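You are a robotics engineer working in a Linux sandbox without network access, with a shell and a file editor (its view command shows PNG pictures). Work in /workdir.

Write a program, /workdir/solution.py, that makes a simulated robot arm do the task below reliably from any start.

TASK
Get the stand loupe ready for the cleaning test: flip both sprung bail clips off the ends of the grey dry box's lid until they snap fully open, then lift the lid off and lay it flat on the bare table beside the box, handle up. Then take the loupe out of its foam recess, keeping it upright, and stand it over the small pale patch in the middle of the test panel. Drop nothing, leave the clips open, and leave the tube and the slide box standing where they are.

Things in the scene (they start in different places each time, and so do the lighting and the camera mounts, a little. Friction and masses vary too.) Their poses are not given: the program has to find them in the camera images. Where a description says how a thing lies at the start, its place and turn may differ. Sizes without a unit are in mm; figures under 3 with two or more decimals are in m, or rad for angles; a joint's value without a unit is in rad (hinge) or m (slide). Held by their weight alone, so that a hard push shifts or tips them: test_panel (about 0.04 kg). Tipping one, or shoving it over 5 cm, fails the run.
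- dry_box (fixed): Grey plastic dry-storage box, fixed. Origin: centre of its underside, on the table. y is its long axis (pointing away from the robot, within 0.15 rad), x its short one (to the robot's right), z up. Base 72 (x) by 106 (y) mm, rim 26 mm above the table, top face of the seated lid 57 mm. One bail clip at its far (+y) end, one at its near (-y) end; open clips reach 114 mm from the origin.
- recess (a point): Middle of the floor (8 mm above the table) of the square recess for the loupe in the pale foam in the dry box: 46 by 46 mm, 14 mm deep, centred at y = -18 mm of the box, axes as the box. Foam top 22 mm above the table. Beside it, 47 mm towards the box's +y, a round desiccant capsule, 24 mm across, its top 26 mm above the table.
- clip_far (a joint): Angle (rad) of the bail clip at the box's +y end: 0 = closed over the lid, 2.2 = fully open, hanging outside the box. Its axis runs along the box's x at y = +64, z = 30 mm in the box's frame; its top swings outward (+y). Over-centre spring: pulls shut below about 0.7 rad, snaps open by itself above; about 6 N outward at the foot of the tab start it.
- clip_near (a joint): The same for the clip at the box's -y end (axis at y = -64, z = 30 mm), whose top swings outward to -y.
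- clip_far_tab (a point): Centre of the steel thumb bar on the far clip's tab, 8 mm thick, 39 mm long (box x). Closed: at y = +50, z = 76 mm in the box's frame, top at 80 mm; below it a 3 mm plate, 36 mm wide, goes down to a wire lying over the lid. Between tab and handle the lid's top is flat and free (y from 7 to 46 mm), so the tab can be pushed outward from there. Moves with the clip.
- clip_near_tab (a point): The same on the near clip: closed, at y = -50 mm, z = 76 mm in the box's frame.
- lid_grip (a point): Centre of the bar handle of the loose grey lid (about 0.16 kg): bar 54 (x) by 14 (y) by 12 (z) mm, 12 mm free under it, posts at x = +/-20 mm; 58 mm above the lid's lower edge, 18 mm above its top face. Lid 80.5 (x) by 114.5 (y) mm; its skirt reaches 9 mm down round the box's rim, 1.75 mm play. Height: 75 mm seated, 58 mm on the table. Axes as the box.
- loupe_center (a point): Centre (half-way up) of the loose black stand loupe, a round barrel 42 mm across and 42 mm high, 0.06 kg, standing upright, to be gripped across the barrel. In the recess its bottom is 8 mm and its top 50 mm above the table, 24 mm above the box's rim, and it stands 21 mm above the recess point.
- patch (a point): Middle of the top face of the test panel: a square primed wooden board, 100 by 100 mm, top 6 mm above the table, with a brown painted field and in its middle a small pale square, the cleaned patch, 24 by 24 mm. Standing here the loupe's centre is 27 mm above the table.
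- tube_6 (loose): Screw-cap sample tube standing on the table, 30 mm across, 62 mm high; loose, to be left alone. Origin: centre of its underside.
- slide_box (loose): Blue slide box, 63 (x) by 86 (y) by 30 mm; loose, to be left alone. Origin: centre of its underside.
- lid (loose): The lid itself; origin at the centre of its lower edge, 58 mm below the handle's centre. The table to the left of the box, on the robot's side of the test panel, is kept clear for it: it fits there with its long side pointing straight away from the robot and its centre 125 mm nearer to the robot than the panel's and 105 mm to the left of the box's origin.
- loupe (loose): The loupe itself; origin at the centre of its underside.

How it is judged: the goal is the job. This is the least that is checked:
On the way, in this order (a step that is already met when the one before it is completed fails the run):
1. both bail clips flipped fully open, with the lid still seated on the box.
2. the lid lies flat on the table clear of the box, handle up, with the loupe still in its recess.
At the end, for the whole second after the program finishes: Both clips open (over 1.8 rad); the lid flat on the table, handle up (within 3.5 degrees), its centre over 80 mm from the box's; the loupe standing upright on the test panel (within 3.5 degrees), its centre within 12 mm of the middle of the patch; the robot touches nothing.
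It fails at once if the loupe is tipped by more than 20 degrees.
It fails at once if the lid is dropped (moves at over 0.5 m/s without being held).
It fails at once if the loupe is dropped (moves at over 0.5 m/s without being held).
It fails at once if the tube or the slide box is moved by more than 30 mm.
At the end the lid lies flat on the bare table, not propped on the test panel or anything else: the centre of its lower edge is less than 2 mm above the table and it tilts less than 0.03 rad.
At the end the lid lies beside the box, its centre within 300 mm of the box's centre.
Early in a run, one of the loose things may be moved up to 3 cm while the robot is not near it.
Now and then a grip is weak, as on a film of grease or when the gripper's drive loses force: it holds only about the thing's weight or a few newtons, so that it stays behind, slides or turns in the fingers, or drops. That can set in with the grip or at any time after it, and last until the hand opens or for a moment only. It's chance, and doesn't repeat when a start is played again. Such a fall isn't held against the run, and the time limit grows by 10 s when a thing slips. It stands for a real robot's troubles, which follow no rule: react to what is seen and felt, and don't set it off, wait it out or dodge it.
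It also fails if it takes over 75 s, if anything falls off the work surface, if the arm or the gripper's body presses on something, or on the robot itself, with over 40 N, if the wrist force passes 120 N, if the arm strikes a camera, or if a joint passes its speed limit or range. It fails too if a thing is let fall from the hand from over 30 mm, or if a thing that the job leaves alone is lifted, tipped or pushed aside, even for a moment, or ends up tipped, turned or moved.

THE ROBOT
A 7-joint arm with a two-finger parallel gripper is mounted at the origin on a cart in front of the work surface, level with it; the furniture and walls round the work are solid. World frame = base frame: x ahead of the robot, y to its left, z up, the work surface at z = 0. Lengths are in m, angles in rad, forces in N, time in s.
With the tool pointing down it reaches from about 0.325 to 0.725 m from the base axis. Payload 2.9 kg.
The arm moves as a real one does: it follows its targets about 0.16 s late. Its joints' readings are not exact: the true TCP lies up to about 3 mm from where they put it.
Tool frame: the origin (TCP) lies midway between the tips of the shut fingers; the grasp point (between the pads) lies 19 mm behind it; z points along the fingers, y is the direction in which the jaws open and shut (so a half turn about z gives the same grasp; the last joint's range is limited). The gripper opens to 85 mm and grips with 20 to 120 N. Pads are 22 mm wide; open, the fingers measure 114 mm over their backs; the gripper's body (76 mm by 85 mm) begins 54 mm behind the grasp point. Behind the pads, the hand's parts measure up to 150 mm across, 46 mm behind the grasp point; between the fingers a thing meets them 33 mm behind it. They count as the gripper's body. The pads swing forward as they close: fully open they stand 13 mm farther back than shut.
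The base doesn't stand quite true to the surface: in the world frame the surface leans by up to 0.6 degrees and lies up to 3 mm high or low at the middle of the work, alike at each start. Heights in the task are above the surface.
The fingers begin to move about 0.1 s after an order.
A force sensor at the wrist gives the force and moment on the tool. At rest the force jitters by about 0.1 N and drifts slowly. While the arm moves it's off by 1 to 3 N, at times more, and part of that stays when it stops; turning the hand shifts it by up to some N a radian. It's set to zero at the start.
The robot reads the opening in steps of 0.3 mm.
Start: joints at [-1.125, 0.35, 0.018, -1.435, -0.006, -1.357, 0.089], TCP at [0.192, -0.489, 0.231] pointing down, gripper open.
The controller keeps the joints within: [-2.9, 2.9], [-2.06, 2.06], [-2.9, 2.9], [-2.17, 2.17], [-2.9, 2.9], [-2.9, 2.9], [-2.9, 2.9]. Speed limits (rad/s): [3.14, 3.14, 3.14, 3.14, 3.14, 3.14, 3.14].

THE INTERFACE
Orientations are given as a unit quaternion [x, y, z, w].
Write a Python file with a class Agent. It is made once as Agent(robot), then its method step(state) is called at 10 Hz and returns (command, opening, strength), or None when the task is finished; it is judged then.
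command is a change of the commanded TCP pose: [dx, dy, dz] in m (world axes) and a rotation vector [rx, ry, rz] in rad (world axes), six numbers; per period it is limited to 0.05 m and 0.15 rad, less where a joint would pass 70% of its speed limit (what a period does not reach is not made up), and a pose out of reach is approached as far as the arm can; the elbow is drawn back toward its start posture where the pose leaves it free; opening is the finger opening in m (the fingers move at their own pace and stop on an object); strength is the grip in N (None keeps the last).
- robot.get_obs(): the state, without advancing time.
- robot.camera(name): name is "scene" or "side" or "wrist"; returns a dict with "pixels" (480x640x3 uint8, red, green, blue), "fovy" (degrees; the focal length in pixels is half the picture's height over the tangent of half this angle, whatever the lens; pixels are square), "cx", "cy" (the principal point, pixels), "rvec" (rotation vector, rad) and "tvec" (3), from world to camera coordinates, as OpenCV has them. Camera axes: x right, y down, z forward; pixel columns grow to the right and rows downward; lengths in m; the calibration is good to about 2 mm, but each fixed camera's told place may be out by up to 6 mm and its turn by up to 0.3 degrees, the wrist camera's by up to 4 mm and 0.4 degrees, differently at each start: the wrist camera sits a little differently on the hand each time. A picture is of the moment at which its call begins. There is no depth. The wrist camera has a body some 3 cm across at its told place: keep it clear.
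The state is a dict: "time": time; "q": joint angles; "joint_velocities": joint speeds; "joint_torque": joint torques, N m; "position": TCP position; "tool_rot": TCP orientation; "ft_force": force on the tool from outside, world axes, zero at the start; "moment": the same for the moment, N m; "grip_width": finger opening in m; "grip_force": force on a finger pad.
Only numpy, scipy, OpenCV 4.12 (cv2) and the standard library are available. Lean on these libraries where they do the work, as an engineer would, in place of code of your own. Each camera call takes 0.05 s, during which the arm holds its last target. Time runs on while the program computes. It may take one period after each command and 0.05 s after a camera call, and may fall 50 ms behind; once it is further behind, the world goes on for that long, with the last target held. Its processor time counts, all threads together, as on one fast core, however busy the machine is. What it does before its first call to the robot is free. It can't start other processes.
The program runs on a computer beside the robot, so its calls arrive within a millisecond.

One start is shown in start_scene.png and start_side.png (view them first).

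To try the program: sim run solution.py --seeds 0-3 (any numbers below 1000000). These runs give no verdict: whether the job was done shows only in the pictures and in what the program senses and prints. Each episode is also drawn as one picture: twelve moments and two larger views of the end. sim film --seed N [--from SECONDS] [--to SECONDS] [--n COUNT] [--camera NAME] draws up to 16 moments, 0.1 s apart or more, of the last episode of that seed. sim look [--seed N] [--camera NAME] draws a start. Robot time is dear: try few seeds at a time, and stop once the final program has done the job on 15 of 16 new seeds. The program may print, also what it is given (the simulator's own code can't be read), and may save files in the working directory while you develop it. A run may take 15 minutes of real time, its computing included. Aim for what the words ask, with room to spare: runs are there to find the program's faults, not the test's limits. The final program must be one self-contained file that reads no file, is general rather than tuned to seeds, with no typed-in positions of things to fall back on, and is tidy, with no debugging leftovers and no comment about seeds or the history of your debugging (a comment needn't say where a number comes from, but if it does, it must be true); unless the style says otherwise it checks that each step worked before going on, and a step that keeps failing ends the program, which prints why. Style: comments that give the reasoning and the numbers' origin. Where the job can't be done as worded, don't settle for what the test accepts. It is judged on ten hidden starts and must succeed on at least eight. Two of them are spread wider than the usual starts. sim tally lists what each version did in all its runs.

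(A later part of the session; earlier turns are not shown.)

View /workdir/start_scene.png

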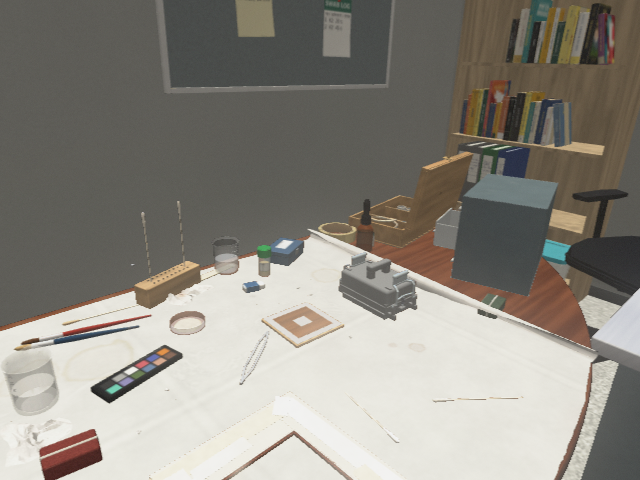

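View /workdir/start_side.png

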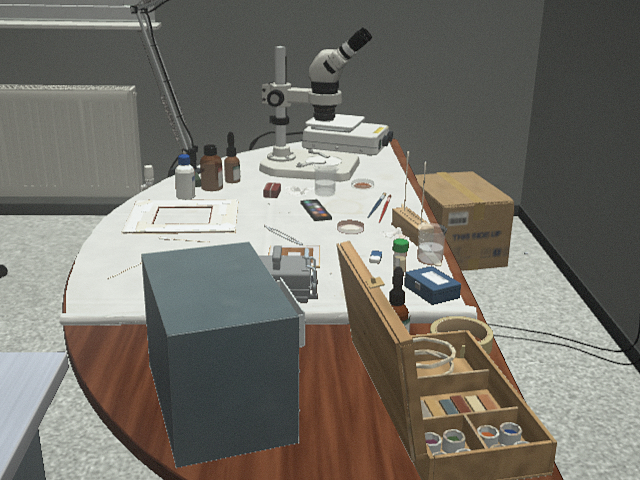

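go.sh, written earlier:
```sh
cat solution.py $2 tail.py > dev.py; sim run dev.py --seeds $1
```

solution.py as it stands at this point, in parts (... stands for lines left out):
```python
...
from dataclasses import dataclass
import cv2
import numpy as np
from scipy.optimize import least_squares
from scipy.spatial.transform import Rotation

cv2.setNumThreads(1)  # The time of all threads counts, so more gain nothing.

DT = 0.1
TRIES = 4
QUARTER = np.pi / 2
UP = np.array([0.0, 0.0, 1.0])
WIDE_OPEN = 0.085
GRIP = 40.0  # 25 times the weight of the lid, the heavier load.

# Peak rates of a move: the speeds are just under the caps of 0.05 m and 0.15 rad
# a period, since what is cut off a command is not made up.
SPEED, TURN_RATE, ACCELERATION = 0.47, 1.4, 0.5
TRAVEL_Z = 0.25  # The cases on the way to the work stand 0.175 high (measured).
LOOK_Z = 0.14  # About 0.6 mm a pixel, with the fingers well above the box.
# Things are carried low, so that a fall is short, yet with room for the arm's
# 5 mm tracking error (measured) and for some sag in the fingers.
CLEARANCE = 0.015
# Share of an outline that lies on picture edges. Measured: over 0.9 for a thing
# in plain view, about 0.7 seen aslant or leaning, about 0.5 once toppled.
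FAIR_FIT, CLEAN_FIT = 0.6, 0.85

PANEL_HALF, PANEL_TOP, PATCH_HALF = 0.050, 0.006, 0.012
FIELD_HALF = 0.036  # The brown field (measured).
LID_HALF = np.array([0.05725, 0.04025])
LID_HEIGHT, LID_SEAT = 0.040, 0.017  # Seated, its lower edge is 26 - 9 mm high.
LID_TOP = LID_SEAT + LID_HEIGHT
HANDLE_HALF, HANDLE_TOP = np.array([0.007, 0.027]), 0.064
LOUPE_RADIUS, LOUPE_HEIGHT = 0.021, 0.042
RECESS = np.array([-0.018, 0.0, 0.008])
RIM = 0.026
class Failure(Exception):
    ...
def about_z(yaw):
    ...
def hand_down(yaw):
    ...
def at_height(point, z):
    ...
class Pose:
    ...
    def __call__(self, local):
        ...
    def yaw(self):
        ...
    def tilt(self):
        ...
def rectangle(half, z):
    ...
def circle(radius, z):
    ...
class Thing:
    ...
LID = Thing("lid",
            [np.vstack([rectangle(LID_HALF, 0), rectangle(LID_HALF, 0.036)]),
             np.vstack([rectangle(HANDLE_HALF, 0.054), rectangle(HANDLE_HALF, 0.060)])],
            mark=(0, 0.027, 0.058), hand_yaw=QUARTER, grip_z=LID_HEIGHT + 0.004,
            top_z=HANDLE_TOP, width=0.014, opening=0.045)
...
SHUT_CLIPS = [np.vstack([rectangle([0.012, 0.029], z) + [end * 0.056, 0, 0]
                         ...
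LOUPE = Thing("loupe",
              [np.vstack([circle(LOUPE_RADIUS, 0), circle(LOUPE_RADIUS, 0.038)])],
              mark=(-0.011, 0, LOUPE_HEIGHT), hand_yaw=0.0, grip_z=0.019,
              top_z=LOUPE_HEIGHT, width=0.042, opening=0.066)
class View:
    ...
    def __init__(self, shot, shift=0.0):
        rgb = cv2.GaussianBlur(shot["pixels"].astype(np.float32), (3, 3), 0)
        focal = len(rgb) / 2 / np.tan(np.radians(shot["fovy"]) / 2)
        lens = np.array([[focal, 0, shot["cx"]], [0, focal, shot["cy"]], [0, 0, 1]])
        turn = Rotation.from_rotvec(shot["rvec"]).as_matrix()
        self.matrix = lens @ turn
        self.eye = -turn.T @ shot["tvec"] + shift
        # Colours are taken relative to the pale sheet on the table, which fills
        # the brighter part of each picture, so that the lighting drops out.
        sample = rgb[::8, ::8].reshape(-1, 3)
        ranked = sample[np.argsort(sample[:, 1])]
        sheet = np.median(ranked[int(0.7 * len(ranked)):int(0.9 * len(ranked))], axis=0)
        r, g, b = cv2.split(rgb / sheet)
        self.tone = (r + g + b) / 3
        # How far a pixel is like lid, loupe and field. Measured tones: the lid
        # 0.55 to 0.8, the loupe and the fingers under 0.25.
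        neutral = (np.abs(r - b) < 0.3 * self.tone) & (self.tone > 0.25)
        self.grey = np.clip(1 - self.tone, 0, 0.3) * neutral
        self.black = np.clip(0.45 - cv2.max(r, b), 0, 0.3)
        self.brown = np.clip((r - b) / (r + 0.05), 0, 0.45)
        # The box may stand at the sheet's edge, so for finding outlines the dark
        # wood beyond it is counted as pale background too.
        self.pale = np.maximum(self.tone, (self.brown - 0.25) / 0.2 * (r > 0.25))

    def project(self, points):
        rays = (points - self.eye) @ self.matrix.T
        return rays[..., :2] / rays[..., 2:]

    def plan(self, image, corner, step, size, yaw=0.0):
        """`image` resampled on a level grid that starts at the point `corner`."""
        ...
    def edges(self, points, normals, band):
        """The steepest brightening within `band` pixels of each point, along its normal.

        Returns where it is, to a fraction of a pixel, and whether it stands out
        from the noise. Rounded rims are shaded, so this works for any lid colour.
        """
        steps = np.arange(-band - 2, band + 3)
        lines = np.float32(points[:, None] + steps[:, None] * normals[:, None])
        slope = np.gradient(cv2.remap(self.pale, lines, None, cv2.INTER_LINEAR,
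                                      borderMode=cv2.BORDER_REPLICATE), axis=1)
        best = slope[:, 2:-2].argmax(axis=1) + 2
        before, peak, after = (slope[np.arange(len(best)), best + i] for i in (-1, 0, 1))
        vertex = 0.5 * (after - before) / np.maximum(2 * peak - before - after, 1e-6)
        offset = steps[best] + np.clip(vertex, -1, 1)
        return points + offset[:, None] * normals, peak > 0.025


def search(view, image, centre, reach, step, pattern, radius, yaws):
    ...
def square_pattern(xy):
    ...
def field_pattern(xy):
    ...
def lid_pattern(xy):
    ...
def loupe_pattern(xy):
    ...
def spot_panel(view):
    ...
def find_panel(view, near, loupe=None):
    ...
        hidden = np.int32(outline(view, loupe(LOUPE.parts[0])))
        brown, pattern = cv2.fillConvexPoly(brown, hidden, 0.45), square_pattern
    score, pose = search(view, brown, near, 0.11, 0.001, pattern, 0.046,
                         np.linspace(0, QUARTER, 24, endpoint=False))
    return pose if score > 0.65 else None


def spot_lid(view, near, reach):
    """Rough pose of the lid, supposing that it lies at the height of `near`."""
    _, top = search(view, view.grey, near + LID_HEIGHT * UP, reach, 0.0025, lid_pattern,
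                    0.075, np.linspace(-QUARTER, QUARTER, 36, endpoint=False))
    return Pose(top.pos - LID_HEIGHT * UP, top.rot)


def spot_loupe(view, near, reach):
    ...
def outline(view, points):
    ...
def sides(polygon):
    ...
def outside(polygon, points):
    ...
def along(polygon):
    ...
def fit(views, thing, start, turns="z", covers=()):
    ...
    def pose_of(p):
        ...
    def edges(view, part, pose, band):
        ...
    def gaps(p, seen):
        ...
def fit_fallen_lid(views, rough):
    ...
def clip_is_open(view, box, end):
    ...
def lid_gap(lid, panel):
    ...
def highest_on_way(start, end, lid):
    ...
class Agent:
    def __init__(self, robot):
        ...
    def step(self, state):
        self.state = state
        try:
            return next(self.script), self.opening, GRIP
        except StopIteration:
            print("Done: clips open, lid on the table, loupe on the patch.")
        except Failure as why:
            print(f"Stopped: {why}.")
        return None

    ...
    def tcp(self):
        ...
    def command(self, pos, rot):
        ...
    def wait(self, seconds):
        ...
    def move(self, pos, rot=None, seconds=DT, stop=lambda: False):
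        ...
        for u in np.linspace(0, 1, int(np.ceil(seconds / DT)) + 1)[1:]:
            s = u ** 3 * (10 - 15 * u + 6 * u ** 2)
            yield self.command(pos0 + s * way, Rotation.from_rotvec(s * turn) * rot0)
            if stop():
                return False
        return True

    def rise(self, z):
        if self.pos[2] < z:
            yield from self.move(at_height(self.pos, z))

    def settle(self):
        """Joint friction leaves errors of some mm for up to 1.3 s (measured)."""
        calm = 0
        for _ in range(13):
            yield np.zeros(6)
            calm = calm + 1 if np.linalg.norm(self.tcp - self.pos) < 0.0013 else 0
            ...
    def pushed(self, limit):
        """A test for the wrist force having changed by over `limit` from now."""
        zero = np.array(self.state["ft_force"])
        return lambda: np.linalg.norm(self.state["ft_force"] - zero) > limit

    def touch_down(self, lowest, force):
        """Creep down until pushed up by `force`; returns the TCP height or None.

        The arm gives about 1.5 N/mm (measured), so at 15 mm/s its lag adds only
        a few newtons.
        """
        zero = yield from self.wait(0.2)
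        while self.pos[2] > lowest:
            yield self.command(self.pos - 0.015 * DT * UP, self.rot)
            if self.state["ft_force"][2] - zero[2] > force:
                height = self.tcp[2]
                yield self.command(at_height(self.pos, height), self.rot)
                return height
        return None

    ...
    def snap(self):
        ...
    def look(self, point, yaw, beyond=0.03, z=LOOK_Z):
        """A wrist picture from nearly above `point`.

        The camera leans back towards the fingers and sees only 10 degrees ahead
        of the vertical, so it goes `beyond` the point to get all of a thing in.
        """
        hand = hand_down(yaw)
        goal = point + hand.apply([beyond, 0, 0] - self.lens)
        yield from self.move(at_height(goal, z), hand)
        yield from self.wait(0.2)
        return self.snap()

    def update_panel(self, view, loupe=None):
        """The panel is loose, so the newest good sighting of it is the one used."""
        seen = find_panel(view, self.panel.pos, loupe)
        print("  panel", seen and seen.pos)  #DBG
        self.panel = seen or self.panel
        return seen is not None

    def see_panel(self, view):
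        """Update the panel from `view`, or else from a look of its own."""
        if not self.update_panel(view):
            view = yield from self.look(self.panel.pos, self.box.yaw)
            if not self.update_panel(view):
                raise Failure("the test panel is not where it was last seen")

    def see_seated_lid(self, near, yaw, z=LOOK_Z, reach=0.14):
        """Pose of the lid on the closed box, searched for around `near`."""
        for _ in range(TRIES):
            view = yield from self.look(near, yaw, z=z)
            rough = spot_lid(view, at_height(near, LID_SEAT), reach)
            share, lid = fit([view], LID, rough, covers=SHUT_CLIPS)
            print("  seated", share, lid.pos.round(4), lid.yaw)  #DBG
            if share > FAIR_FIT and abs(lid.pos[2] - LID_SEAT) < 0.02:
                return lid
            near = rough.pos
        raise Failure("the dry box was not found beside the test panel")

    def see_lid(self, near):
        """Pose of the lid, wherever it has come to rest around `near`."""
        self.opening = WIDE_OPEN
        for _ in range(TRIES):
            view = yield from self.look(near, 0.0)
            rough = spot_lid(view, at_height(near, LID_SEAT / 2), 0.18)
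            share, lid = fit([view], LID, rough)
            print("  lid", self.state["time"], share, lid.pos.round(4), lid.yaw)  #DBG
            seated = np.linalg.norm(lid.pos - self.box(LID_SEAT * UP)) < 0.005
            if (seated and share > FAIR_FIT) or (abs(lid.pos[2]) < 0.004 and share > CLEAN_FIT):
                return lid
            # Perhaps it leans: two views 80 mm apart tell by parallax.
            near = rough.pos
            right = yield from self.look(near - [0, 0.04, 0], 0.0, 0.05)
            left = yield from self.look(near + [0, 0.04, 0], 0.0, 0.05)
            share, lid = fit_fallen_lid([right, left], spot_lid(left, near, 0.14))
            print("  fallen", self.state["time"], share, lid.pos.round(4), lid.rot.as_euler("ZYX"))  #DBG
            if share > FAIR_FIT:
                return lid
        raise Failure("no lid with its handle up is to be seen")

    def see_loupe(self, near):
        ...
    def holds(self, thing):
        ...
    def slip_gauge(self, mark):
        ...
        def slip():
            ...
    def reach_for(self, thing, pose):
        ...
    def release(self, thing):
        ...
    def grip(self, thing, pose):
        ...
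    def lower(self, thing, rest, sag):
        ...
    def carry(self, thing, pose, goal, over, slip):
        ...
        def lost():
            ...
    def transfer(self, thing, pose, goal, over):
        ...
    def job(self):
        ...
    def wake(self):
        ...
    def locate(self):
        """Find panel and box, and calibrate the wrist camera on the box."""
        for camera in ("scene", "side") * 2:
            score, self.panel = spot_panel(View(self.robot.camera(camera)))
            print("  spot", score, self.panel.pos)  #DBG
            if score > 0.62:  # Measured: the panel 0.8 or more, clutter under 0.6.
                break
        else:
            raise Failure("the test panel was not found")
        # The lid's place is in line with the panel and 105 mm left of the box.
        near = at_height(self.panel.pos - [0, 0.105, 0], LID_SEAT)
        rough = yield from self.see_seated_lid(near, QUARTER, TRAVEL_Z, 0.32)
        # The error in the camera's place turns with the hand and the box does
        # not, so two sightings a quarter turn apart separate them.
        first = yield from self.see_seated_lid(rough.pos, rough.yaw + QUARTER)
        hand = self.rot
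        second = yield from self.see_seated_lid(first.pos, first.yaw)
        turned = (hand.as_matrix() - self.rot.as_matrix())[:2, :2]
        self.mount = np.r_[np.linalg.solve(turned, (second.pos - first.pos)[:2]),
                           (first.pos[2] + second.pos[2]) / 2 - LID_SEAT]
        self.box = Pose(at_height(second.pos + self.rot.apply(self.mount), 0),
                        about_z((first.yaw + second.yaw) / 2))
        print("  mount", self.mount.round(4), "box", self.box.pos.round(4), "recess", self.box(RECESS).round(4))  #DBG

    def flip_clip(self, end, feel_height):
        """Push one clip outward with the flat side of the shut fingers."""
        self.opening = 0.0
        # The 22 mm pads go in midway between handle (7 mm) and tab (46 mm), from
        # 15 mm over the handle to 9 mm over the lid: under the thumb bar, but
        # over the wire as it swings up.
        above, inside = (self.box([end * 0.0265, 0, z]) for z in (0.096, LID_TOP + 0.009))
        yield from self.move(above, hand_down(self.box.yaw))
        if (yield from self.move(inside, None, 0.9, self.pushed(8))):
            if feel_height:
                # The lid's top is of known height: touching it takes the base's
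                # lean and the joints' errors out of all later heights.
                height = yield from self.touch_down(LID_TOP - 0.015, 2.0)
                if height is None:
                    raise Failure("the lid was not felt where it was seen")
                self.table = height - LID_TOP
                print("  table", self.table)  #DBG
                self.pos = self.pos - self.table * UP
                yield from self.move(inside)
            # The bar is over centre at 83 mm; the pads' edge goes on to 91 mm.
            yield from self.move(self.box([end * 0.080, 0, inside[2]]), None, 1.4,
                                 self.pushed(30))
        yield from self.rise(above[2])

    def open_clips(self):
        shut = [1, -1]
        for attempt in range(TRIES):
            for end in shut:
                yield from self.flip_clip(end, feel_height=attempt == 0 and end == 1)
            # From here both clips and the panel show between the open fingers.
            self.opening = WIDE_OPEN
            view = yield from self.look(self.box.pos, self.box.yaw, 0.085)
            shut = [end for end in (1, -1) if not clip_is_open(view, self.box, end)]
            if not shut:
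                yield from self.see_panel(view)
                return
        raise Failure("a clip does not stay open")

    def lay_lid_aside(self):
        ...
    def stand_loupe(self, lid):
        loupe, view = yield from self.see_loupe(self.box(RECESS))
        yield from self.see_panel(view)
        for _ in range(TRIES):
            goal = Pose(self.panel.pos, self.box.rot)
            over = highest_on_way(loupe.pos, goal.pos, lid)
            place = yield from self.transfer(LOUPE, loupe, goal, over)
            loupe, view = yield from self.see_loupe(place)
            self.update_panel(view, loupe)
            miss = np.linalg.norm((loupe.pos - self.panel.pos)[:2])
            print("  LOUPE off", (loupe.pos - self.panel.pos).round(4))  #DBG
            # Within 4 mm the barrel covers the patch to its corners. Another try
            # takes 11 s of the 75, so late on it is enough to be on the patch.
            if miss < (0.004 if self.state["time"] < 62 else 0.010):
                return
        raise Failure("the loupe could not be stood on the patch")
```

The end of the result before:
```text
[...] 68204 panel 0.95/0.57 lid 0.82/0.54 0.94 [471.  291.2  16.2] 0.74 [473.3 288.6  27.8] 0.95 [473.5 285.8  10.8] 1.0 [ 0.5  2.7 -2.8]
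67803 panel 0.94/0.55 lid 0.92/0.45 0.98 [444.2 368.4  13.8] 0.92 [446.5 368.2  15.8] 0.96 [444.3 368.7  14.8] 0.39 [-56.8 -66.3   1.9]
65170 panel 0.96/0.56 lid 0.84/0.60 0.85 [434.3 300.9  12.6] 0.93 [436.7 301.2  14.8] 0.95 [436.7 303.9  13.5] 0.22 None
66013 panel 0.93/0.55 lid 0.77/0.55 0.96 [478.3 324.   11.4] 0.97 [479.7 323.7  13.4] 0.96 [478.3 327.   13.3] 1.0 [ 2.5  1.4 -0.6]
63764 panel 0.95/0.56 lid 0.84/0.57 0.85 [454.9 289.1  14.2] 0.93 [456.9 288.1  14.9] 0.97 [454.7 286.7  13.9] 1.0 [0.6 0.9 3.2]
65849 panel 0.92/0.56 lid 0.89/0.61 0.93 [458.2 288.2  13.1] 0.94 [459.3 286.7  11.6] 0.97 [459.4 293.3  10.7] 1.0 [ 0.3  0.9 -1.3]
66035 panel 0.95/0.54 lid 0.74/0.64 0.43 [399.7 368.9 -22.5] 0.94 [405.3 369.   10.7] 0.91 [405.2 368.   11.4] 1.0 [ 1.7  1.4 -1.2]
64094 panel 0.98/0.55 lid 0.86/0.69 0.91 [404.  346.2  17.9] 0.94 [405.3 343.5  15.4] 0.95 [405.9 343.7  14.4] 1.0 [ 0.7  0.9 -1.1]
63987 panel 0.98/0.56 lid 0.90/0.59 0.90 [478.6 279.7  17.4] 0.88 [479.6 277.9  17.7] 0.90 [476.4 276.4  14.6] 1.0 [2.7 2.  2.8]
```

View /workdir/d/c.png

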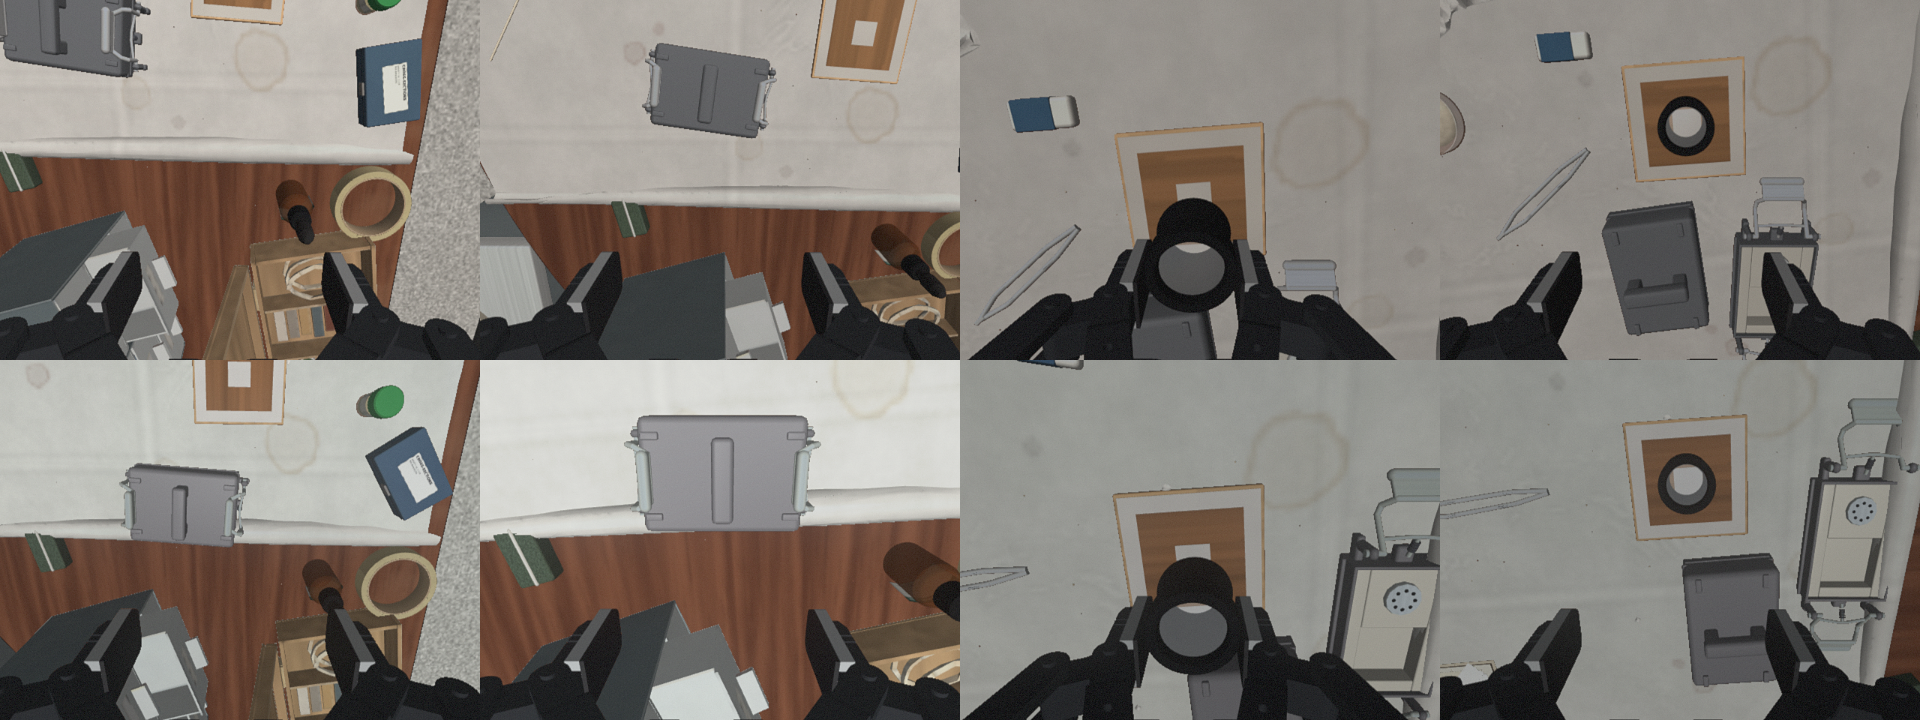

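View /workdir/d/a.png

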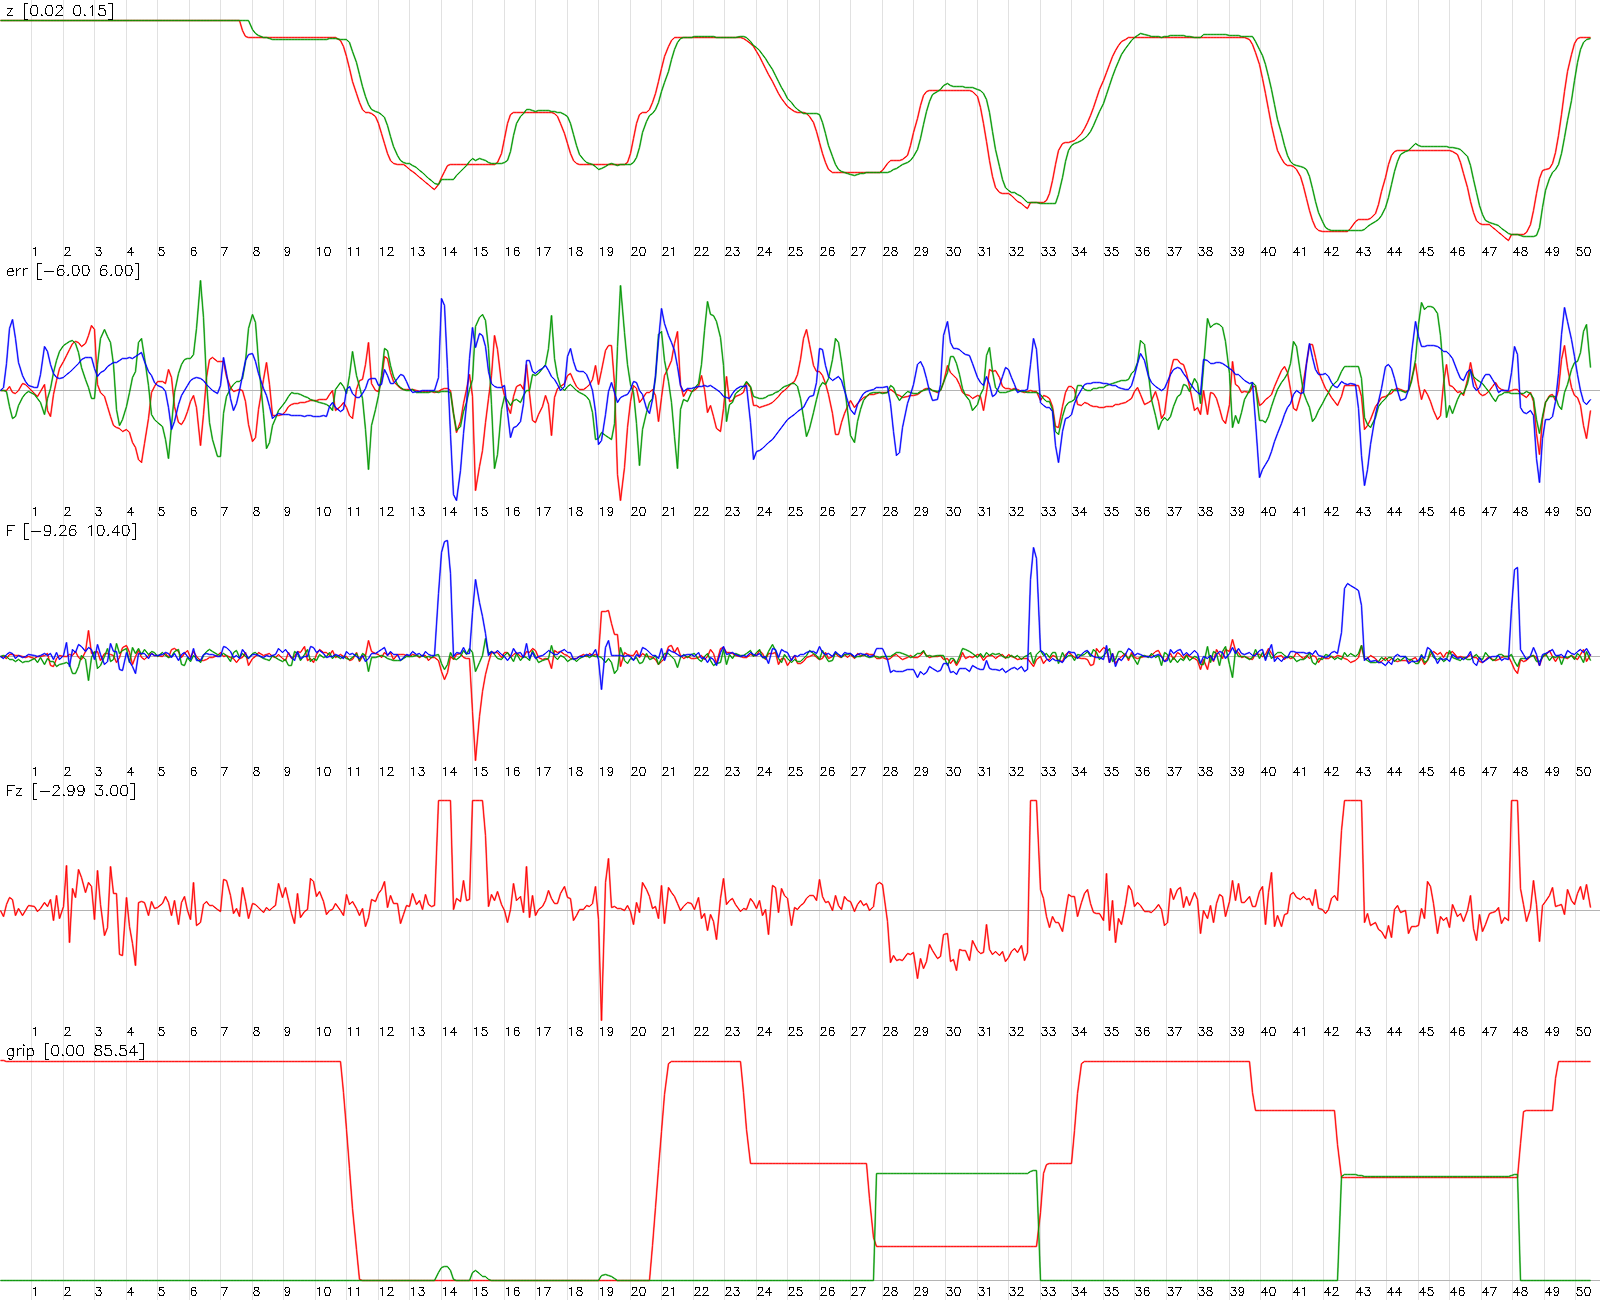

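```bash
cd /workdir; python3 - <<'E'
s=open('solution.py').read()
def rep(a,b):
    global s
    assert s.count(a)==1,a
    s=s.replace(a,b)
def between(a,b,new):
    global s
    s=s[:s.index(a)]+new+s[s.index(b):]
between("        # The box may stand at the sheet's edge","    def project","\n")
rep("cv2.remap(self.pale,","cv2.remap(self.tone,")
rep("def spot_lid(view, near, reach):","def spot_lid(view, near, reach, turn=QUARTER):")
rep("np.linspace(-QUARTER, QUARTER, 36, endpoint=False)","np.arange(-turn, turn, 0.08)")
between("    def see_panel","    def see_lid",'''    def see_panel(self):
        for _ in range(TRIES):
            if self.update_panel((yield from self.look(self.panel.pos, self.box.yaw, 0.04))):
                return
        raise Failure("the test panel is not where it was last seen")

    def see_seated_lid(self, near, yaw, z=LOOK_Z, reach=0.14):
        """Pose of the lid on the closed box, if it is found around `near`."""
        for _ in range(2):
            view = yield from self.look(near, yaw, z=z)
            rough = spot_lid(view, at_height(near, LID_SEAT), reach, turn=0.4)
            share, lid = fit([view], LID, rough, covers=SHUT_CLIPS)
            print("  seated", share, lid.pos.round(4), lid.yaw)  #DBG
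            if share > FAIR_FIT and abs(lid.pos[2] - LID_SEAT) < 0.02:
                return lid
            near = rough.pos  # It may have been cut off by the picture's edge.
        return None

''')
between("        # The lid's place is in line","        turned = ",'''        # The lid's place is to the left of the box and on the robot's side of
        # the panel, so the box is sought to the panel's right and towards the robot.
        for offset in ([-0.06, -0.105, 0], [-0.18, 0, 0], [0.03, -0.21, 0]):
            rough = yield from self.see_seated_lid(self.panel.pos + offset, QUARTER,
                                                   TRAVEL_Z, 0.25)
            if rough:
                break
        # The error in the camera's place turns with the hand and the box does
        # not, so two sightings a quarter turn apart separate them.
        first = rough and (yield from self.see_seated_lid(rough.pos, rough.yaw + QUARTER))
        hand = self.rot
        second = first and (yield from self.see_seated_lid(first.pos, first.yaw))
        if not second:
            raise Failure("the dry box was not found beside the test panel")
''')
rep('''        goal = point + hand.apply([beyond, 0, 0] - self.lens)
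''','''        goal = point + hand.apply([beyond, 0, 0] - self.lens)
        goal *= min(1, REACH / np.linalg.norm(goal[:2]))
''')
rep("WIDE_OPEN = 0.085\n","WIDE_OPEN = 0.085\nREACH = 0.725\n")
rep("FAIR_FIT, CLEAN_FIT = 0.6,","FAIR_FIT, CLEAN_FIT = 0.55,")
rep("about 0.7 seen aslant or leaning, about 0.5 once toppled","about 0.7 leaning or against the dark wood, up to 0.5 toppled")
s=s.replace("up to 0.5 toppled","near 0.5 toppled")
rep("                yield from self.see_panel(view)\n","                if not self.update_panel(view):\n                    yield from self.see_panel()\n")
rep('''        loupe, view = yield from self.see_loupe(self.box(RECESS))
        yield from self.see_panel(view)
''','''        # Patch and loupe are sighted alike, so the camera's errors cancel.
        yield from self.see_panel()
        loupe, _ = yield from self.see_loupe(self.box(RECESS))
''')
rep('''            print("Done: clips open, lid on the table, loupe on the patch.")
''','''            print("Done.")
''')
rep('''                return lid
            if lid.tilt''','''                print(f"Lid down, {1000 * lid_gap(lid, self.panel):.0f} mm clear of the panel.")
                return lid
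            if lid.tilt''')
rep('''else 0.010):
''','''else 0.010):
                print(f"Loupe standing {1000 * miss:.1f} mm from the patch's middle.")
''')
rep("    def rise(self, z):\n        if self.pos[2] < z:\n            yield from self.move(at_height(self.pos, z))\n\n","")
rep("self.rise(above[2])","self.move(at_height(self.pos, above[2]))")
rep('''        The arm gives about 1.5 N/mm (measured), so at 15 mm/s its lag adds only
        a few newtons.
''','''        At 15 mm/s the arm's lag lets the force peak at about 10 N (measured).
''')
open('dbg.py','w').write(s)
open('solution.py','w').write(''.join(l for l in s.splitlines(True) if '#DBG' not in l))
E
sed -i 's/cat solution.py/cat dbg.py/' go.sh
cat > inj.py <<'E'

_A0 = Agent
class Agent(_A0):
    todo = None; hold = 0; cur = None
    def carry(s, thing, *a):
        if s.todo is None:
            r=np.random.default_rng(int(s.box.pos[0]*1e6)); s.todo={'lid':r.uniform(.01,.04),'loupe':r.uniform(.01,.025)}
        s.cur=(thing,s.tcp[2])
        out = yield from super().carry(thing, *a)
        s.cur=None
        return out
    def step(s, st):
        out=super().step(st)
        if out and s.cur and s.cur[0].name in s.todo:
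            th,a=s.cur
            if s.pos[2]-a>s.todo[th.name]:
                print('INJECT',th.name,s.todo.pop(th.name),st['time']); s.hold=2; s.w=th.width+.002
        if out and s.hold:
            s.hold-=1; out=(out[0],s.w,out[2])
        return out
E
sh go.sh 14-16 inj.py | grep -v "spot\|drawn\|printed"; sed -n '/^class Agent/,$p' solution.py
```

```text
seed 14: ran (67.0 s)
  peaks (forces smoothed over 0.04 s; joint_speed as a share of its limit): {'wrist_N': 9.01, 'joint_speed': 0.43}
      seated 0.9532163742690059 [0.4546 0.3594 0.0131] 0.10065990853397447
      seated 0.9348659003831418 [0.4566 0.3586 0.0125] 0.0956340419670591
      seated 0.9734848484848485 [0.453  0.3603 0.0129] 0.09686861564118462
      mount [ 0.0027 -0.0007 -0.0043] box [0.4556 0.3612 0.    ] recess [0.4377 0.3595 0.008 ]
      table -0.0028520919252245994
      clip 1 0.3138309
      clip -1 0.4060911
      panel [0.532 0.495 0.006]
      slip 25.4 0.99 (10, 26) 5.158916115760803 0.013959000000000001
    The grip on the lid is weak; gripping again.
      slip 27.9 1.0 (10, 30) 41.102038621902466 0.013068
    INJECT lid 0.03452597211309872 28.5
      slip 28.9 0.34 (15, 60) 0.0 0.002673
    The lid did not come along; looking for it.
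      lid 32.75 0.9252873563218391 [0.4561 0.3616 0.0174] 0.07691094170152098
      LID off [ 0.0541 -0.1046  0.0174] 0.03888090366561564
      slip 37.5 1.0 (10, 30) 40.926530957221985 0.013068
      slip 38.5 1.0 (10, 30) 40.93820571899414 0.013068
      slip 39.8 1.0 (10, 30) 40.939112305641174 0.013068
      down 0.043548174511014504 0.044 [ 0.0001 -0.0002 -0.0005] 42.28566884994507
      lid 45.2 0.9781931464174455 [ 4.015e-01  4.668e-01 -2.000e-04] 0.00036638729655194736
      LID off [-0.0005  0.0006 -0.0002] 0.02327115315419681
    Lid down, 23 mm clear of the panel.
      panel [0.53  0.494 0.006]
      loupe 48.4 0.9285714285714286 [0.4373 0.3592 0.0096]
      slip 52.0 0.98 (8, 30) 40.32457766239531 0.039798
    INJECT loupe 0.024193349799282487 52.45
      slip 52.9 0.64 (9, 49) 0.0 0.030591
    The loupe did not come along; looking for it.
      loupe 55.2 0.8571428571428571 [0.4397 0.3608 0.0096]
      panel None
      LOUPE off [-0.0903 -0.1332  0.002 ]
      slip 58.8 0.95 (9, 30) 40.330936158425175 0.040095
      slip 59.8 0.97 (10, 30) 40.32790489902254 0.040095
      slip 61.2 0.85 (9, 31) 40.340369967743754 0.040095
      down 0.024856269277734284 0.025 [-0.0003  0.0001 -0.0001] 40.8738714637002
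      loupe 65.55 1.0 [0.5301 0.4953 0.0076]
      panel [0.53  0.494 0.006]
      LOUPE off [0.0001 0.0013 0.0016]
    Loupe standing 1.3 mm from the patch's middle.
    Done.
    log 67500 t 65.55
seed 15: ran (63.2 s)
  peaks (forces smoothed over 0.04 s; joint_speed as a share of its limit): {'wrist_N': 11.14, 'joint_speed': 0.44}
      seated 0.9640718562874252 [0.4504 0.2917 0.0131] -0.14526919013297998
      seated 0.950381679389313 [0.4524 0.2928 0.0143] -0.14680143260804016
      seated 0.9365671641791045 [0.4559 0.2973 0.0147] -0.14716150246646528
      mount [ 0.0011  0.0039 -0.0025] box [0.4565 0.2933 0.    ] recess [0.4386 0.2959 0.008 ]
      table -0.002558286011640619
      clip 1 0.17214328
      clip -1 0.30539978
      panel [0.505 0.453 0.006]
      slip 24.8 1.0 (10, 30) 41.14827811717987 0.013068
    INJECT lid 0.025218486216020908 25.2
      slip 25.6 0.32 (13, 0) 0.0 0.002673
    The lid did not come along; looking for it.
      lid 29.15 0.9145299145299145 [0.4564 0.2941 0.0175] -0.15179007289631946
      LID off [ 0.0814 -0.1042  0.0175] 0.05615658725928563
      slip 33.6 1.0 (10, 30) 41.247596740722656 0.013068
      slip 34.6 1.0 (10, 30) 41.259897351264954 0.013068
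      slip 36.0 1.0 (10, 30) 41.24872148036957 0.013068
      down 0.04395679613655815 0.044 [-0.0001 -0.0001 -0.0001] 42.28309392929077
      lid 41.3 0.9753086419753086 [ 3.742e-01  3.991e-01 -2.000e-04] -0.0004472617582973955
      LID off [-0.0008  0.0008 -0.0002] 0.024224639991740182
    Lid down, 24 mm clear of the panel.
      panel [0.503 0.452 0.006]
      loupe 44.7 0.9404761904761905 [0.4378 0.2959 0.0084]
      slip 48.2 0.97 (7, 30) 40.26754954364151 0.039798
    INJECT loupe 0.011567672299062134 48.55
      slip 49.0 0.63 (20, 59) 0.0 0.030591
    The loupe did not come along; looking for it.
      loupe 51.3 0.9285714285714286 [0.4367 0.2942 0.0084]
      panel [0.506 0.451 0.006]
      LOUPE off [-0.0693 -0.1568  0.002 ]
      slip 54.9 0.97 (7, 30) 40.30947567836847 0.039798
      slip 55.9 0.92 (10, 30) 40.31258908304153 0.039798
      slip 57.4 0.91 (10, 29) 40.31313732411945 0.039798
      down 0.024756522147519593 0.024999999999999994 [-0.0002  0.     -0.0003] 40.90997333521955
      loupe 61.75 1.0 [0.5063 0.4517 0.0065]
      panel [0.503 0.451 0.006]
      LOUPE off [0.0033 0.0007 0.0005]
    Loupe standing 3.4 mm from the patch's middle.
    Done.
    log 64563 t 61.75
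seed 16: ran (78.15 s, 1.5 s of it while the program computed)
  peaks (forces smoothed over 0.04 s; joint_speed as a share of its limit): {'wrist_N': 8.72, 'joint_speed': 0.46}
      seated 0.9132947976878613 [0.522  0.375  0.0143] -0.055988439096284905
      seated 0.9393939393939394 [0.5226 0.3753 0.0143] -0.05774053982068426
      seated 0.9471698113207547 [0.52   0.3794 0.0142] -0.056721418302743076
      mount [ 0.0034  0.0006 -0.0028] box [0.5234 0.3786 0.    ] recess [0.5054 0.3796 0.008 ]
      table -0.00285854393212695
      clip 1 0.21468806
      clip -1 0.35257006
      panel [0.5   0.495 0.006]
      slip 24.9 1.0 (10, 30) 41.388757824897766 0.013068
    INJECT lid 0.016251837824453767 25.2
      slip 25.6 0.85 (12, 20) 0.0 0.002673
    The lid did not come along; looking for it.
      lid 29.25 0.6446280991735537 [0.5244 0.3706 0.0264] -0.05945116356911637
      fallen 31.65 0.7872968980797637 [0.5234 0.3726 0.02  ] [-0.06511048  0.00318472  0.16034363]
      LID off [ 0.1534 -0.111   0.02  ] 0.019660938295881947
      slip 36.7 1.0 (10, 30) 41.516607999801636 0.013068
      slip 37.6 1.0 (10, 30) 41.52238190174103 0.013068
      slip 39.2 1.0 (10, 30) 41.51125609874725 0.013068
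      down 0.04727243499132973 0.044 [-0.0002  0.0004  0.0029] 42.153523564338684
      lid 44.325 0.7846153846153846 [0.3687 0.4842 0.0018] 0.00380754776555246
      fallen 46.625 0.8512658227848101 [0.3704 0.4852 0.0031] [ 0.00100326 -0.05922631  0.03537318]
      LID off [0.0004 0.0016 0.0031] 0.013792872715399918
      slip 51.7 0.99 (10, 26) 44.819435477256775 0.012771000000000001
    The grip on the lid is weak; gripping again.
      slip 54.2 1.0 (10, 30) 40.78392505645752 0.013068
      slip 55.1 1.0 (10, 30) 40.78601896762848 0.013068
      slip 55.4 1.0 (10, 30) 40.80660939216614 0.013068
      down 0.04893290123572318 0.044 [ 0.001  -0.0006  0.0047] 41.7022043466568
      lid 60.4417 0.7907692307692308 [0.3699 0.4865 0.0018] -0.007088978677455526
      fallen 62.7417 0.8465189873417721 [0.3716 0.4862 0.0031] [-0.00623675 -0.05710729 -0.02190912]
      LID off [0.0016 0.0026 0.0031] 0.012104854773663132
      slip 67.7 1.0 (10, 30) 41.01676940917969 0.013068
      slip 68.7 1.0 (10, 30) 41.01841628551483 0.013068
      slip 69.0 1.0 (10, 30) 41.02116107940674 0.013068
      down 0.048485893800013044 0.044 [-0.0002  0.0006  0.0041] 41.553393602371216
      lid 74.05 0.7938461538461539 [0.3689 0.4849 0.0018] -0.0007624543888637259
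      fallen 76.35 0.8684627575277337 [0.3703 0.4842 0.0031] [-0.00216586 -0.05750795 -0.0405752 ]
      LID off [0.0003 0.0006 0.0031] 0.013489739297069925
    Stopped: the lid could not be laid flat beside the box.
    log 64273 t 76.35
3 run
class Agent:
    def __init__(self, robot):
        self.robot = robot
        self.state = None
        self.opening = WIDE_OPEN
        self.pos = self.rot = None  # The commanded TCP pose.
        self.lens = None  # The wrist camera's told place in the tool frame,
        self.mount = np.zeros(3)  # and the correction to it.
        self.table = 0.0  # The table's height by the arm's own readings.
        self.box = self.panel = None
        self.script = self.job()

    def step(self, state):
        self.state = state
        try:
            return next(self.script), self.opening, GRIP
        except StopIteration:
            print("Done.")
        except Failure as why:
            print(f"Stopped: {why}.")
        return None

    # --------------------------------------------------------------- moving

    @property
    def tcp(self):
        return self.state["position"] - self.table * UP

    def command(self, pos, rot):
        change = np.r_[pos - self.pos, (rot * self.rot.inv()).as_rotvec()]
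        self.pos, self.rot = pos, rot
        return change

    def wait(self, seconds):
        """Hold still; returns the mean wrist force meanwhile."""
        forces = []
        for _ in range(round(seconds / DT)):
            yield np.zeros(6)
            forces.append(self.state["ft_force"])
        return np.mean(forces, axis=0)

    def move(self, pos, rot=None, seconds=DT, stop=lambda: False):
        """Straight minimum-jerk move; returns False if `stop` cut it short."""
        pos0, rot0 = self.pos, self.rot
        way = pos - pos0
        turn = np.zeros(3) if rot is None else (rot * rot0.inv()).as_rotvec()
        # This profile peaks at speed 1.875 d/T and acceleration 5.77 d/T^2.
        seconds = max(seconds, 1.875 * np.linalg.norm(way) / SPEED,
                      1.875 * np.linalg.norm(turn) / TURN_RATE,
                      np.sqrt(5.77 * np.linalg.norm(way) / ACCELERATION))
        for u in np.linspace(0, 1, int(np.ceil(seconds / DT)) + 1)[1:]:
            s = u ** 3 * (10 - 15 * u + 6 * u ** 2)
            yield self.command(pos0 + s * way, Rotation.from_rotvec(s * turn) * rot0)
            if stop():
                return False
        return True

    def settle(self):
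        """Joint friction leaves errors of some mm for up to 1.3 s (measured)."""
        calm = 0
        for _ in range(13):
            yield np.zeros(6)
            calm = calm + 1 if np.linalg.norm(self.tcp - self.pos) < 0.0013 else 0
            if calm == 2:
                return

    def pushed(self, limit):
        """A test for the wrist force having changed by over `limit` from now."""
        zero = np.array(self.state["ft_force"])
        return lambda: np.linalg.norm(self.state["ft_force"] - zero) > limit

    def touch_down(self, lowest, force):
        """Creep down until pushed up by `force`; returns the TCP height or None.

        At 15 mm/s the arm's lag lets the force peak at about 10 N (measured).
        """
        zero = yield from self.wait(0.2)
        while self.pos[2] > lowest:
            yield self.command(self.pos - 0.015 * DT * UP, self.rot)
            if self.state["ft_force"][2] - zero[2] > force:
                height = self.tcp[2]
                yield self.command(at_height(self.pos, height), self.rot)
                return height
        return None

    # -------------------------------------------------------------- looking

    def snap(self):
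        return View(self.robot.camera("wrist"), self.rot.apply(self.mount))

    def look(self, point, yaw, beyond=0.03, z=LOOK_Z):
        """A wrist picture from nearly above `point`.

        The camera leans back towards the fingers and sees only 10 degrees ahead
        of the vertical, so it goes `beyond` the point to get all of a thing in.
        """
        hand = hand_down(yaw)
        goal = point + hand.apply([beyond, 0, 0] - self.lens)
        goal *= min(1, REACH / np.linalg.norm(goal[:2]))
        yield from self.move(at_height(goal, z), hand)
        yield from self.wait(0.2)
        return self.snap()

    def update_panel(self, view, loupe=None):
        """The panel is loose, so the newest good sighting of it is the one used."""
        seen = find_panel(view, self.panel.pos, loupe)
        self.panel = seen or self.panel
        return seen is not None

    def see_panel(self):
        for _ in range(TRIES):
            if self.update_panel((yield from self.look(self.panel.pos, self.box.yaw, 0.04))):
                return
        raise Failure("the test panel is not where it was last seen")

    def see_seated_lid(self, near, yaw, z=LOOK_Z, reach=0.14):
        """Pose of the lid on the closed box, if it is found around `near`."""
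        for _ in range(2):
            view = yield from self.look(near, yaw, z=z)
            rough = spot_lid(view, at_height(near, LID_SEAT), reach, turn=0.4)
            share, lid = fit([view], LID, rough, covers=SHUT_CLIPS)
            if share > FAIR_FIT and abs(lid.pos[2] - LID_SEAT) < 0.02:
                return lid
            near = rough.pos  # It may have been cut off by the picture's edge.
        return None

    def see_lid(self, near):
        """Pose of the lid, wherever it has come to rest around `near`."""
        self.opening = WIDE_OPEN
        for _ in range(TRIES):
            view = yield from self.look(near, 0.0)
            rough = spot_lid(view, at_height(near, LID_SEAT / 2), 0.18)
            share, lid = fit([view], LID, rough)
            seated = np.linalg.norm(lid.pos - self.box(LID_SEAT * UP)) < 0.005
            if (seated and share > FAIR_FIT) or (abs(lid.pos[2]) < 0.004 and share > CLEAN_FIT):
                return lid
            # Perhaps it leans: two views 80 mm apart tell by parallax.
            near = rough.pos
            right = yield from self.look(near - [0, 0.04, 0], 0.0, 0.05)
            left = yield from self.look(near + [0, 0.04, 0], 0.0, 0.05)
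            share, lid = fit_fallen_lid([right, left], spot_lid(left, near, 0.14))
            if share > FAIR_FIT:
                return lid
        raise Failure("no lid with its handle up is to be seen")

    def see_loupe(self, near):
        """Pose of the loupe, wherever it stands around `near`, and the view of it."""
        self.opening = WIDE_OPEN
        for _ in range(TRIES):
            view = yield from self.look(near, self.box.yaw, 0.04)
            rough = spot_loupe(view, at_height(near, RECESS[2]), 0.14)
            share, loupe = fit([view], LOUPE, rough, "")
            overhead = np.linalg.norm((rough.pos - near)[:2]) < 0.03
            if share > FAIR_FIT and overhead:
                # Height from apparent size is rough; the recess's is known.
                seated = np.linalg.norm(loupe.pos - self.box(RECESS)) < 0.008
                level = RECESS[2] if seated else loupe.pos[2]
                return Pose(at_height(loupe.pos, level), self.box.rot), view
            near = rough.pos
        raise Failure("no upright loupe is to be seen")

    # ------------------------------------------------------------- handling

    def holds(self, thing):
        return abs(self.state["grip_width"] - thing.width) < 0.005

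    def slip_gauge(self, mark):
        """A function that tells how far the held thing has moved in the fingers.

        It tracks the picture around the world point `mark`. From where the
        camera sits, a millimetre of sliding down moves it up by 1.25 pixels.
        Sideways shifts are only the fingers giving way, and are ignored.
        """
        view = self.snap()
        centre = tuple(view.project(mark))
        patch = cv2.getRectSubPix(view.tone, (50, 50), centre)

        def slip():
            window = cv2.getRectSubPix(self.snap().tone, (70, 110), centre)
            _, score, _, cell = cv2.minMaxLoc(
                cv2.matchTemplate(window, patch, cv2.TM_CCOEFF_NORMED))
            # A mark that is not found has left the window, 30 pixels each way.
            return 0.0008 * (abs(cell[1] - 30) if score > 0.6 else 30)
        return slip

    def reach_for(self, thing, pose):
        """Put the open fingers round the thing; False if they meet something."""
        self.opening = thing.opening
        above = pose((thing.top_z + CLEARANCE) * UP)
        hand = pose.rot * hand_down(thing.hand_yaw)
        return ((yield from self.move(above, hand, stop=self.pushed(12)))
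                and (yield from self.move(pose(thing.grip_z * UP), None, 1.0, self.pushed(8))))

    def release(self, thing):
        self.opening = thing.opening
        yield from self.wait(0.4)

    def grip(self, thing, pose):
        """Grip and raise by 7 mm; returns the slip gauge, or None if no grip holds.

        At 7 mm the rim still guides the lid and the recess the loupe, so if the
        thing stays behind or the pads lose their force, it is safe to grip anew.
        """
        start = self.pos
        for _ in range(TRIES):
            yield from self.settle()
            self.opening = 0.0
            yield from self.wait(0.6)  # They are shut on it after 0.4 s (measured).
            if not self.holds(thing):
                break
            slip = self.slip_gauge(pose(thing.mark))
            yield from self.move(start + 0.007 * UP, seconds=0.3)
            yield from self.wait(0.3)
            if self.holds(thing) and slip() < 0.003 and self.state["grip_force"] > GRIP / 2:
                return slip
            print(f"The grip on the {thing.name} is weak; gripping again.")
            yield from self.move(start)
            yield from self.wait(0.3)
            yield from self.release(thing)
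        return None

    def lower(self, thing, rest, sag):
        """Lower the held thing until it stands; `rest` is the TCP's place then."""
        # A thing that sagged unseen lands early; 4 N is over the sensor's error
        # in motion. Otherwise the last 5 mm are felt for.
        landed = self.pushed(4)
        if (yield from self.move(rest + (0.005 + sag) * UP, None, 1.0,
                                 lambda: landed() or not self.holds(thing))):
            z = yield from self.touch_down(rest[2] - 0.008, 2.0)
        else:
            yield self.command(at_height(self.pos, self.tcp[2]), self.rot)

    def carry(self, thing, pose, goal, over, slip):
        """Take the gripped thing to `goal`, above the height `over`."""
        def lost():
            return not self.holds(thing)

        origin, rest = pose(thing.grip_z * UP), goal(thing.grip_z * UP)
        # Only a lid can be leaning; its low side then hangs down this much more.
        height = (max(over + thing.grip_z, origin[2]) + CLEARANCE
                  + LID_HALF[0] * np.sin(pose.tilt))
        caught = self.pushed(25)  # Coming free takes under 10 N (measured).
        lifted = yield from self.move(at_height(origin, height), None, 0.9,
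                                      lambda: lost() or caught())
        sag = slip()
        if lifted and sag > 0.002:
            # It has slid. If that goes on it would fall over the box's edge and
            # topple, so it only travels if it has come to rest, still well held.
            yield from self.move(self.pos + min(sag, 0.010) * UP, seconds=0.3)
            lifted = slip() < min(sag + 0.001, 0.010)
        if not lifted:
            yield from self.lower(thing, origin, 0.0)
            return False
        if (yield from self.move(at_height(rest, self.pos[2]),
                                 goal.rot * hand_down(thing.hand_yaw), stop=lost)):
            yield from self.lower(thing, rest, slip())
        return not lost()

    def transfer(self, thing, pose, goal, over):
        """One try at moving a thing. Returns the place at which to look for it."""
        slip = (yield from self.reach_for(thing, pose)) and (yield from self.grip(thing, pose))
        if not (slip and (yield from self.carry(thing, pose, goal, over, slip))):
            print(f"The {thing.name} did not come along; looking for it.")
        place = self.tcp
        yield from self.release(thing)
        # Straight back along the fingers, until their tips are clear of its top.
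        back = thing.top_z - thing.grip_z + CLEARANCE
        yield from self.move(self.pos - self.rot.apply(back * UP))
        return place

    # -------------------------------------------------------------- the job

    def job(self):
        yield from self.wake()
        yield from self.locate()
        yield from self.open_clips()
        lid = yield from self.lay_lid_aside()
        yield from self.stand_loupe(lid)

    def wake(self):
        """Learn the commanded pose, of which only changes can be sent.

        The readings start some 3 mm off it and settle on it within 0.7 s of the
        first real move (measured).
        """
        yield np.r_[0.003 * UP, 0, 0, 0]
        yield from self.wait(0.8)
        self.pos, self.rot = self.tcp, Rotation.from_quat(self.state["tool_rot"])
        self.lens = self.rot.inv().apply(self.snap().eye - self.pos)

    def locate(self):
        """Find panel and box, and calibrate the wrist camera on the box."""
        for camera in ("scene", "side") * 2:
            score, self.panel = spot_panel(View(self.robot.camera(camera)))
            if score > 0.62:  # Measured: the panel 0.8 or more, clutter under 0.6.
                break
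        else:
            raise Failure("the test panel was not found")
        # The lid's place is to the left of the box and on the robot's side of
        # the panel, so the box is sought to the panel's right and towards the robot.
        for offset in ([-0.06, -0.105, 0], [-0.18, 0, 0], [0.03, -0.21, 0]):
            rough = yield from self.see_seated_lid(self.panel.pos + offset, QUARTER,
                                                   TRAVEL_Z, 0.25)
            if rough:
                break
        # The error in the camera's place turns with the hand and the box does
        # not, so two sightings a quarter turn apart separate them.
        first = rough and (yield from self.see_seated_lid(rough.pos, rough.yaw + QUARTER))
        hand = self.rot
        second = first and (yield from self.see_seated_lid(first.pos, first.yaw))
        if not second:
            raise Failure("the dry box was not found beside the test panel")
        turned = (hand.as_matrix() - self.rot.as_matrix())[:2, :2]
        self.mount = np.r_[np.linalg.solve(turned, (second.pos - first.pos)[:2]),
                           (first.pos[2] + second.pos[2]) / 2 - LID_SEAT]
        self.box = Pose(at_height(second.pos + self.rot.apply(self.mount), 0),
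                        about_z((first.yaw + second.yaw) / 2))

    def flip_clip(self, end, feel_height):
        """Push one clip outward with the flat side of the shut fingers."""
        self.opening = 0.0
        # The 22 mm pads go in midway between handle (7 mm) and tab (46 mm), from
        # 15 mm over the handle to 9 mm over the lid: under the thumb bar, but
        # over the wire as it swings up.
        above, inside = (self.box([end * 0.0265, 0, z]) for z in (0.096, LID_TOP + 0.009))
        yield from self.move(above, hand_down(self.box.yaw))
        if (yield from self.move(inside, None, 0.9, self.pushed(8))):
            if feel_height:
                # The lid's top is of known height: touching it takes the base's
                # lean and the joints' errors out of all later heights.
                height = yield from self.touch_down(LID_TOP - 0.015, 2.0)
                if height is None:
                    raise Failure("the lid was not felt where it was seen")
                self.table = height - LID_TOP
                self.pos = self.pos - self.table * UP
                yield from self.move(inside)
            # The bar is over centre at 83 mm; the pads' edge goes on to 91 mm.
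            yield from self.move(self.box([end * 0.080, 0, inside[2]]), None, 1.4,
                                 self.pushed(30))
        yield from self.move(at_height(self.pos, above[2]))

    def open_clips(self):
        shut = [1, -1]
        for attempt in range(TRIES):
            for end in shut:
                yield from self.flip_clip(end, feel_height=attempt == 0 and end == 1)
            # From here both clips and the panel show between the open fingers.
            self.opening = WIDE_OPEN
            view = yield from self.look(self.box.pos, self.box.yaw, 0.085)
            shut = [end for end in (1, -1) if not clip_is_open(view, self.box, end)]
            if not shut:
                if not self.update_panel(view):
                    yield from self.see_panel()
                return
        raise Failure("a clip does not stay open")

    def lay_lid_aside(self):
        lid = Pose(self.box(LID_SEAT * UP), self.box.rot)
        for _ in range(TRIES):
            # The place that is kept clear, with 5 mm more room to the panel.
            goal = Pose(np.array([self.panel.pos[0] - 0.130, self.box.pos[1] + 0.105, 0]),
                        about_z(0))
            place = yield from self.transfer(LID, lid, goal, RECESS[2] + LOUPE_HEIGHT)
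            lid = yield from self.see_lid(place)
            if (np.linalg.norm(lid.pos - goal.pos) < 0.015 and lid.tilt < 0.06
                    and lid_gap(lid, self.panel) > 0.002):
                print(f"Lid down, {1000 * lid_gap(lid, self.panel):.0f} mm clear of the panel.")
                return lid
            if lid.tilt > 0.8:
                raise Failure("the lid has fallen over, its handle out of reach")
        raise Failure("the lid could not be laid flat beside the box")

    def stand_loupe(self, lid):
        # Patch and loupe are sighted alike, so the camera's errors cancel.
        yield from self.see_panel()
        loupe, _ = yield from self.see_loupe(self.box(RECESS))
        for _ in range(TRIES):
            goal = Pose(self.panel.pos, self.box.rot)
            over = highest_on_way(loupe.pos, goal.pos, lid)
            place = yield from self.transfer(LOUPE, loupe, goal, over)
            loupe, view = yield from self.see_loupe(place)
            self.update_panel(view, loupe)
            miss = np.linalg.norm((loupe.pos - self.panel.pos)[:2])
            # Within 4 mm the barrel covers the patch to its corners. Another try
            # takes 11 s of the 75, so late on it is enough to be on the patch.
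            if miss < (0.004 if self.state["time"] < 62 else 0.010):
                print(f"Loupe standing {1000 * miss:.1f} mm from the patch's middle.")
                return
        raise Failure("the loupe could not be stood on the patch")
```

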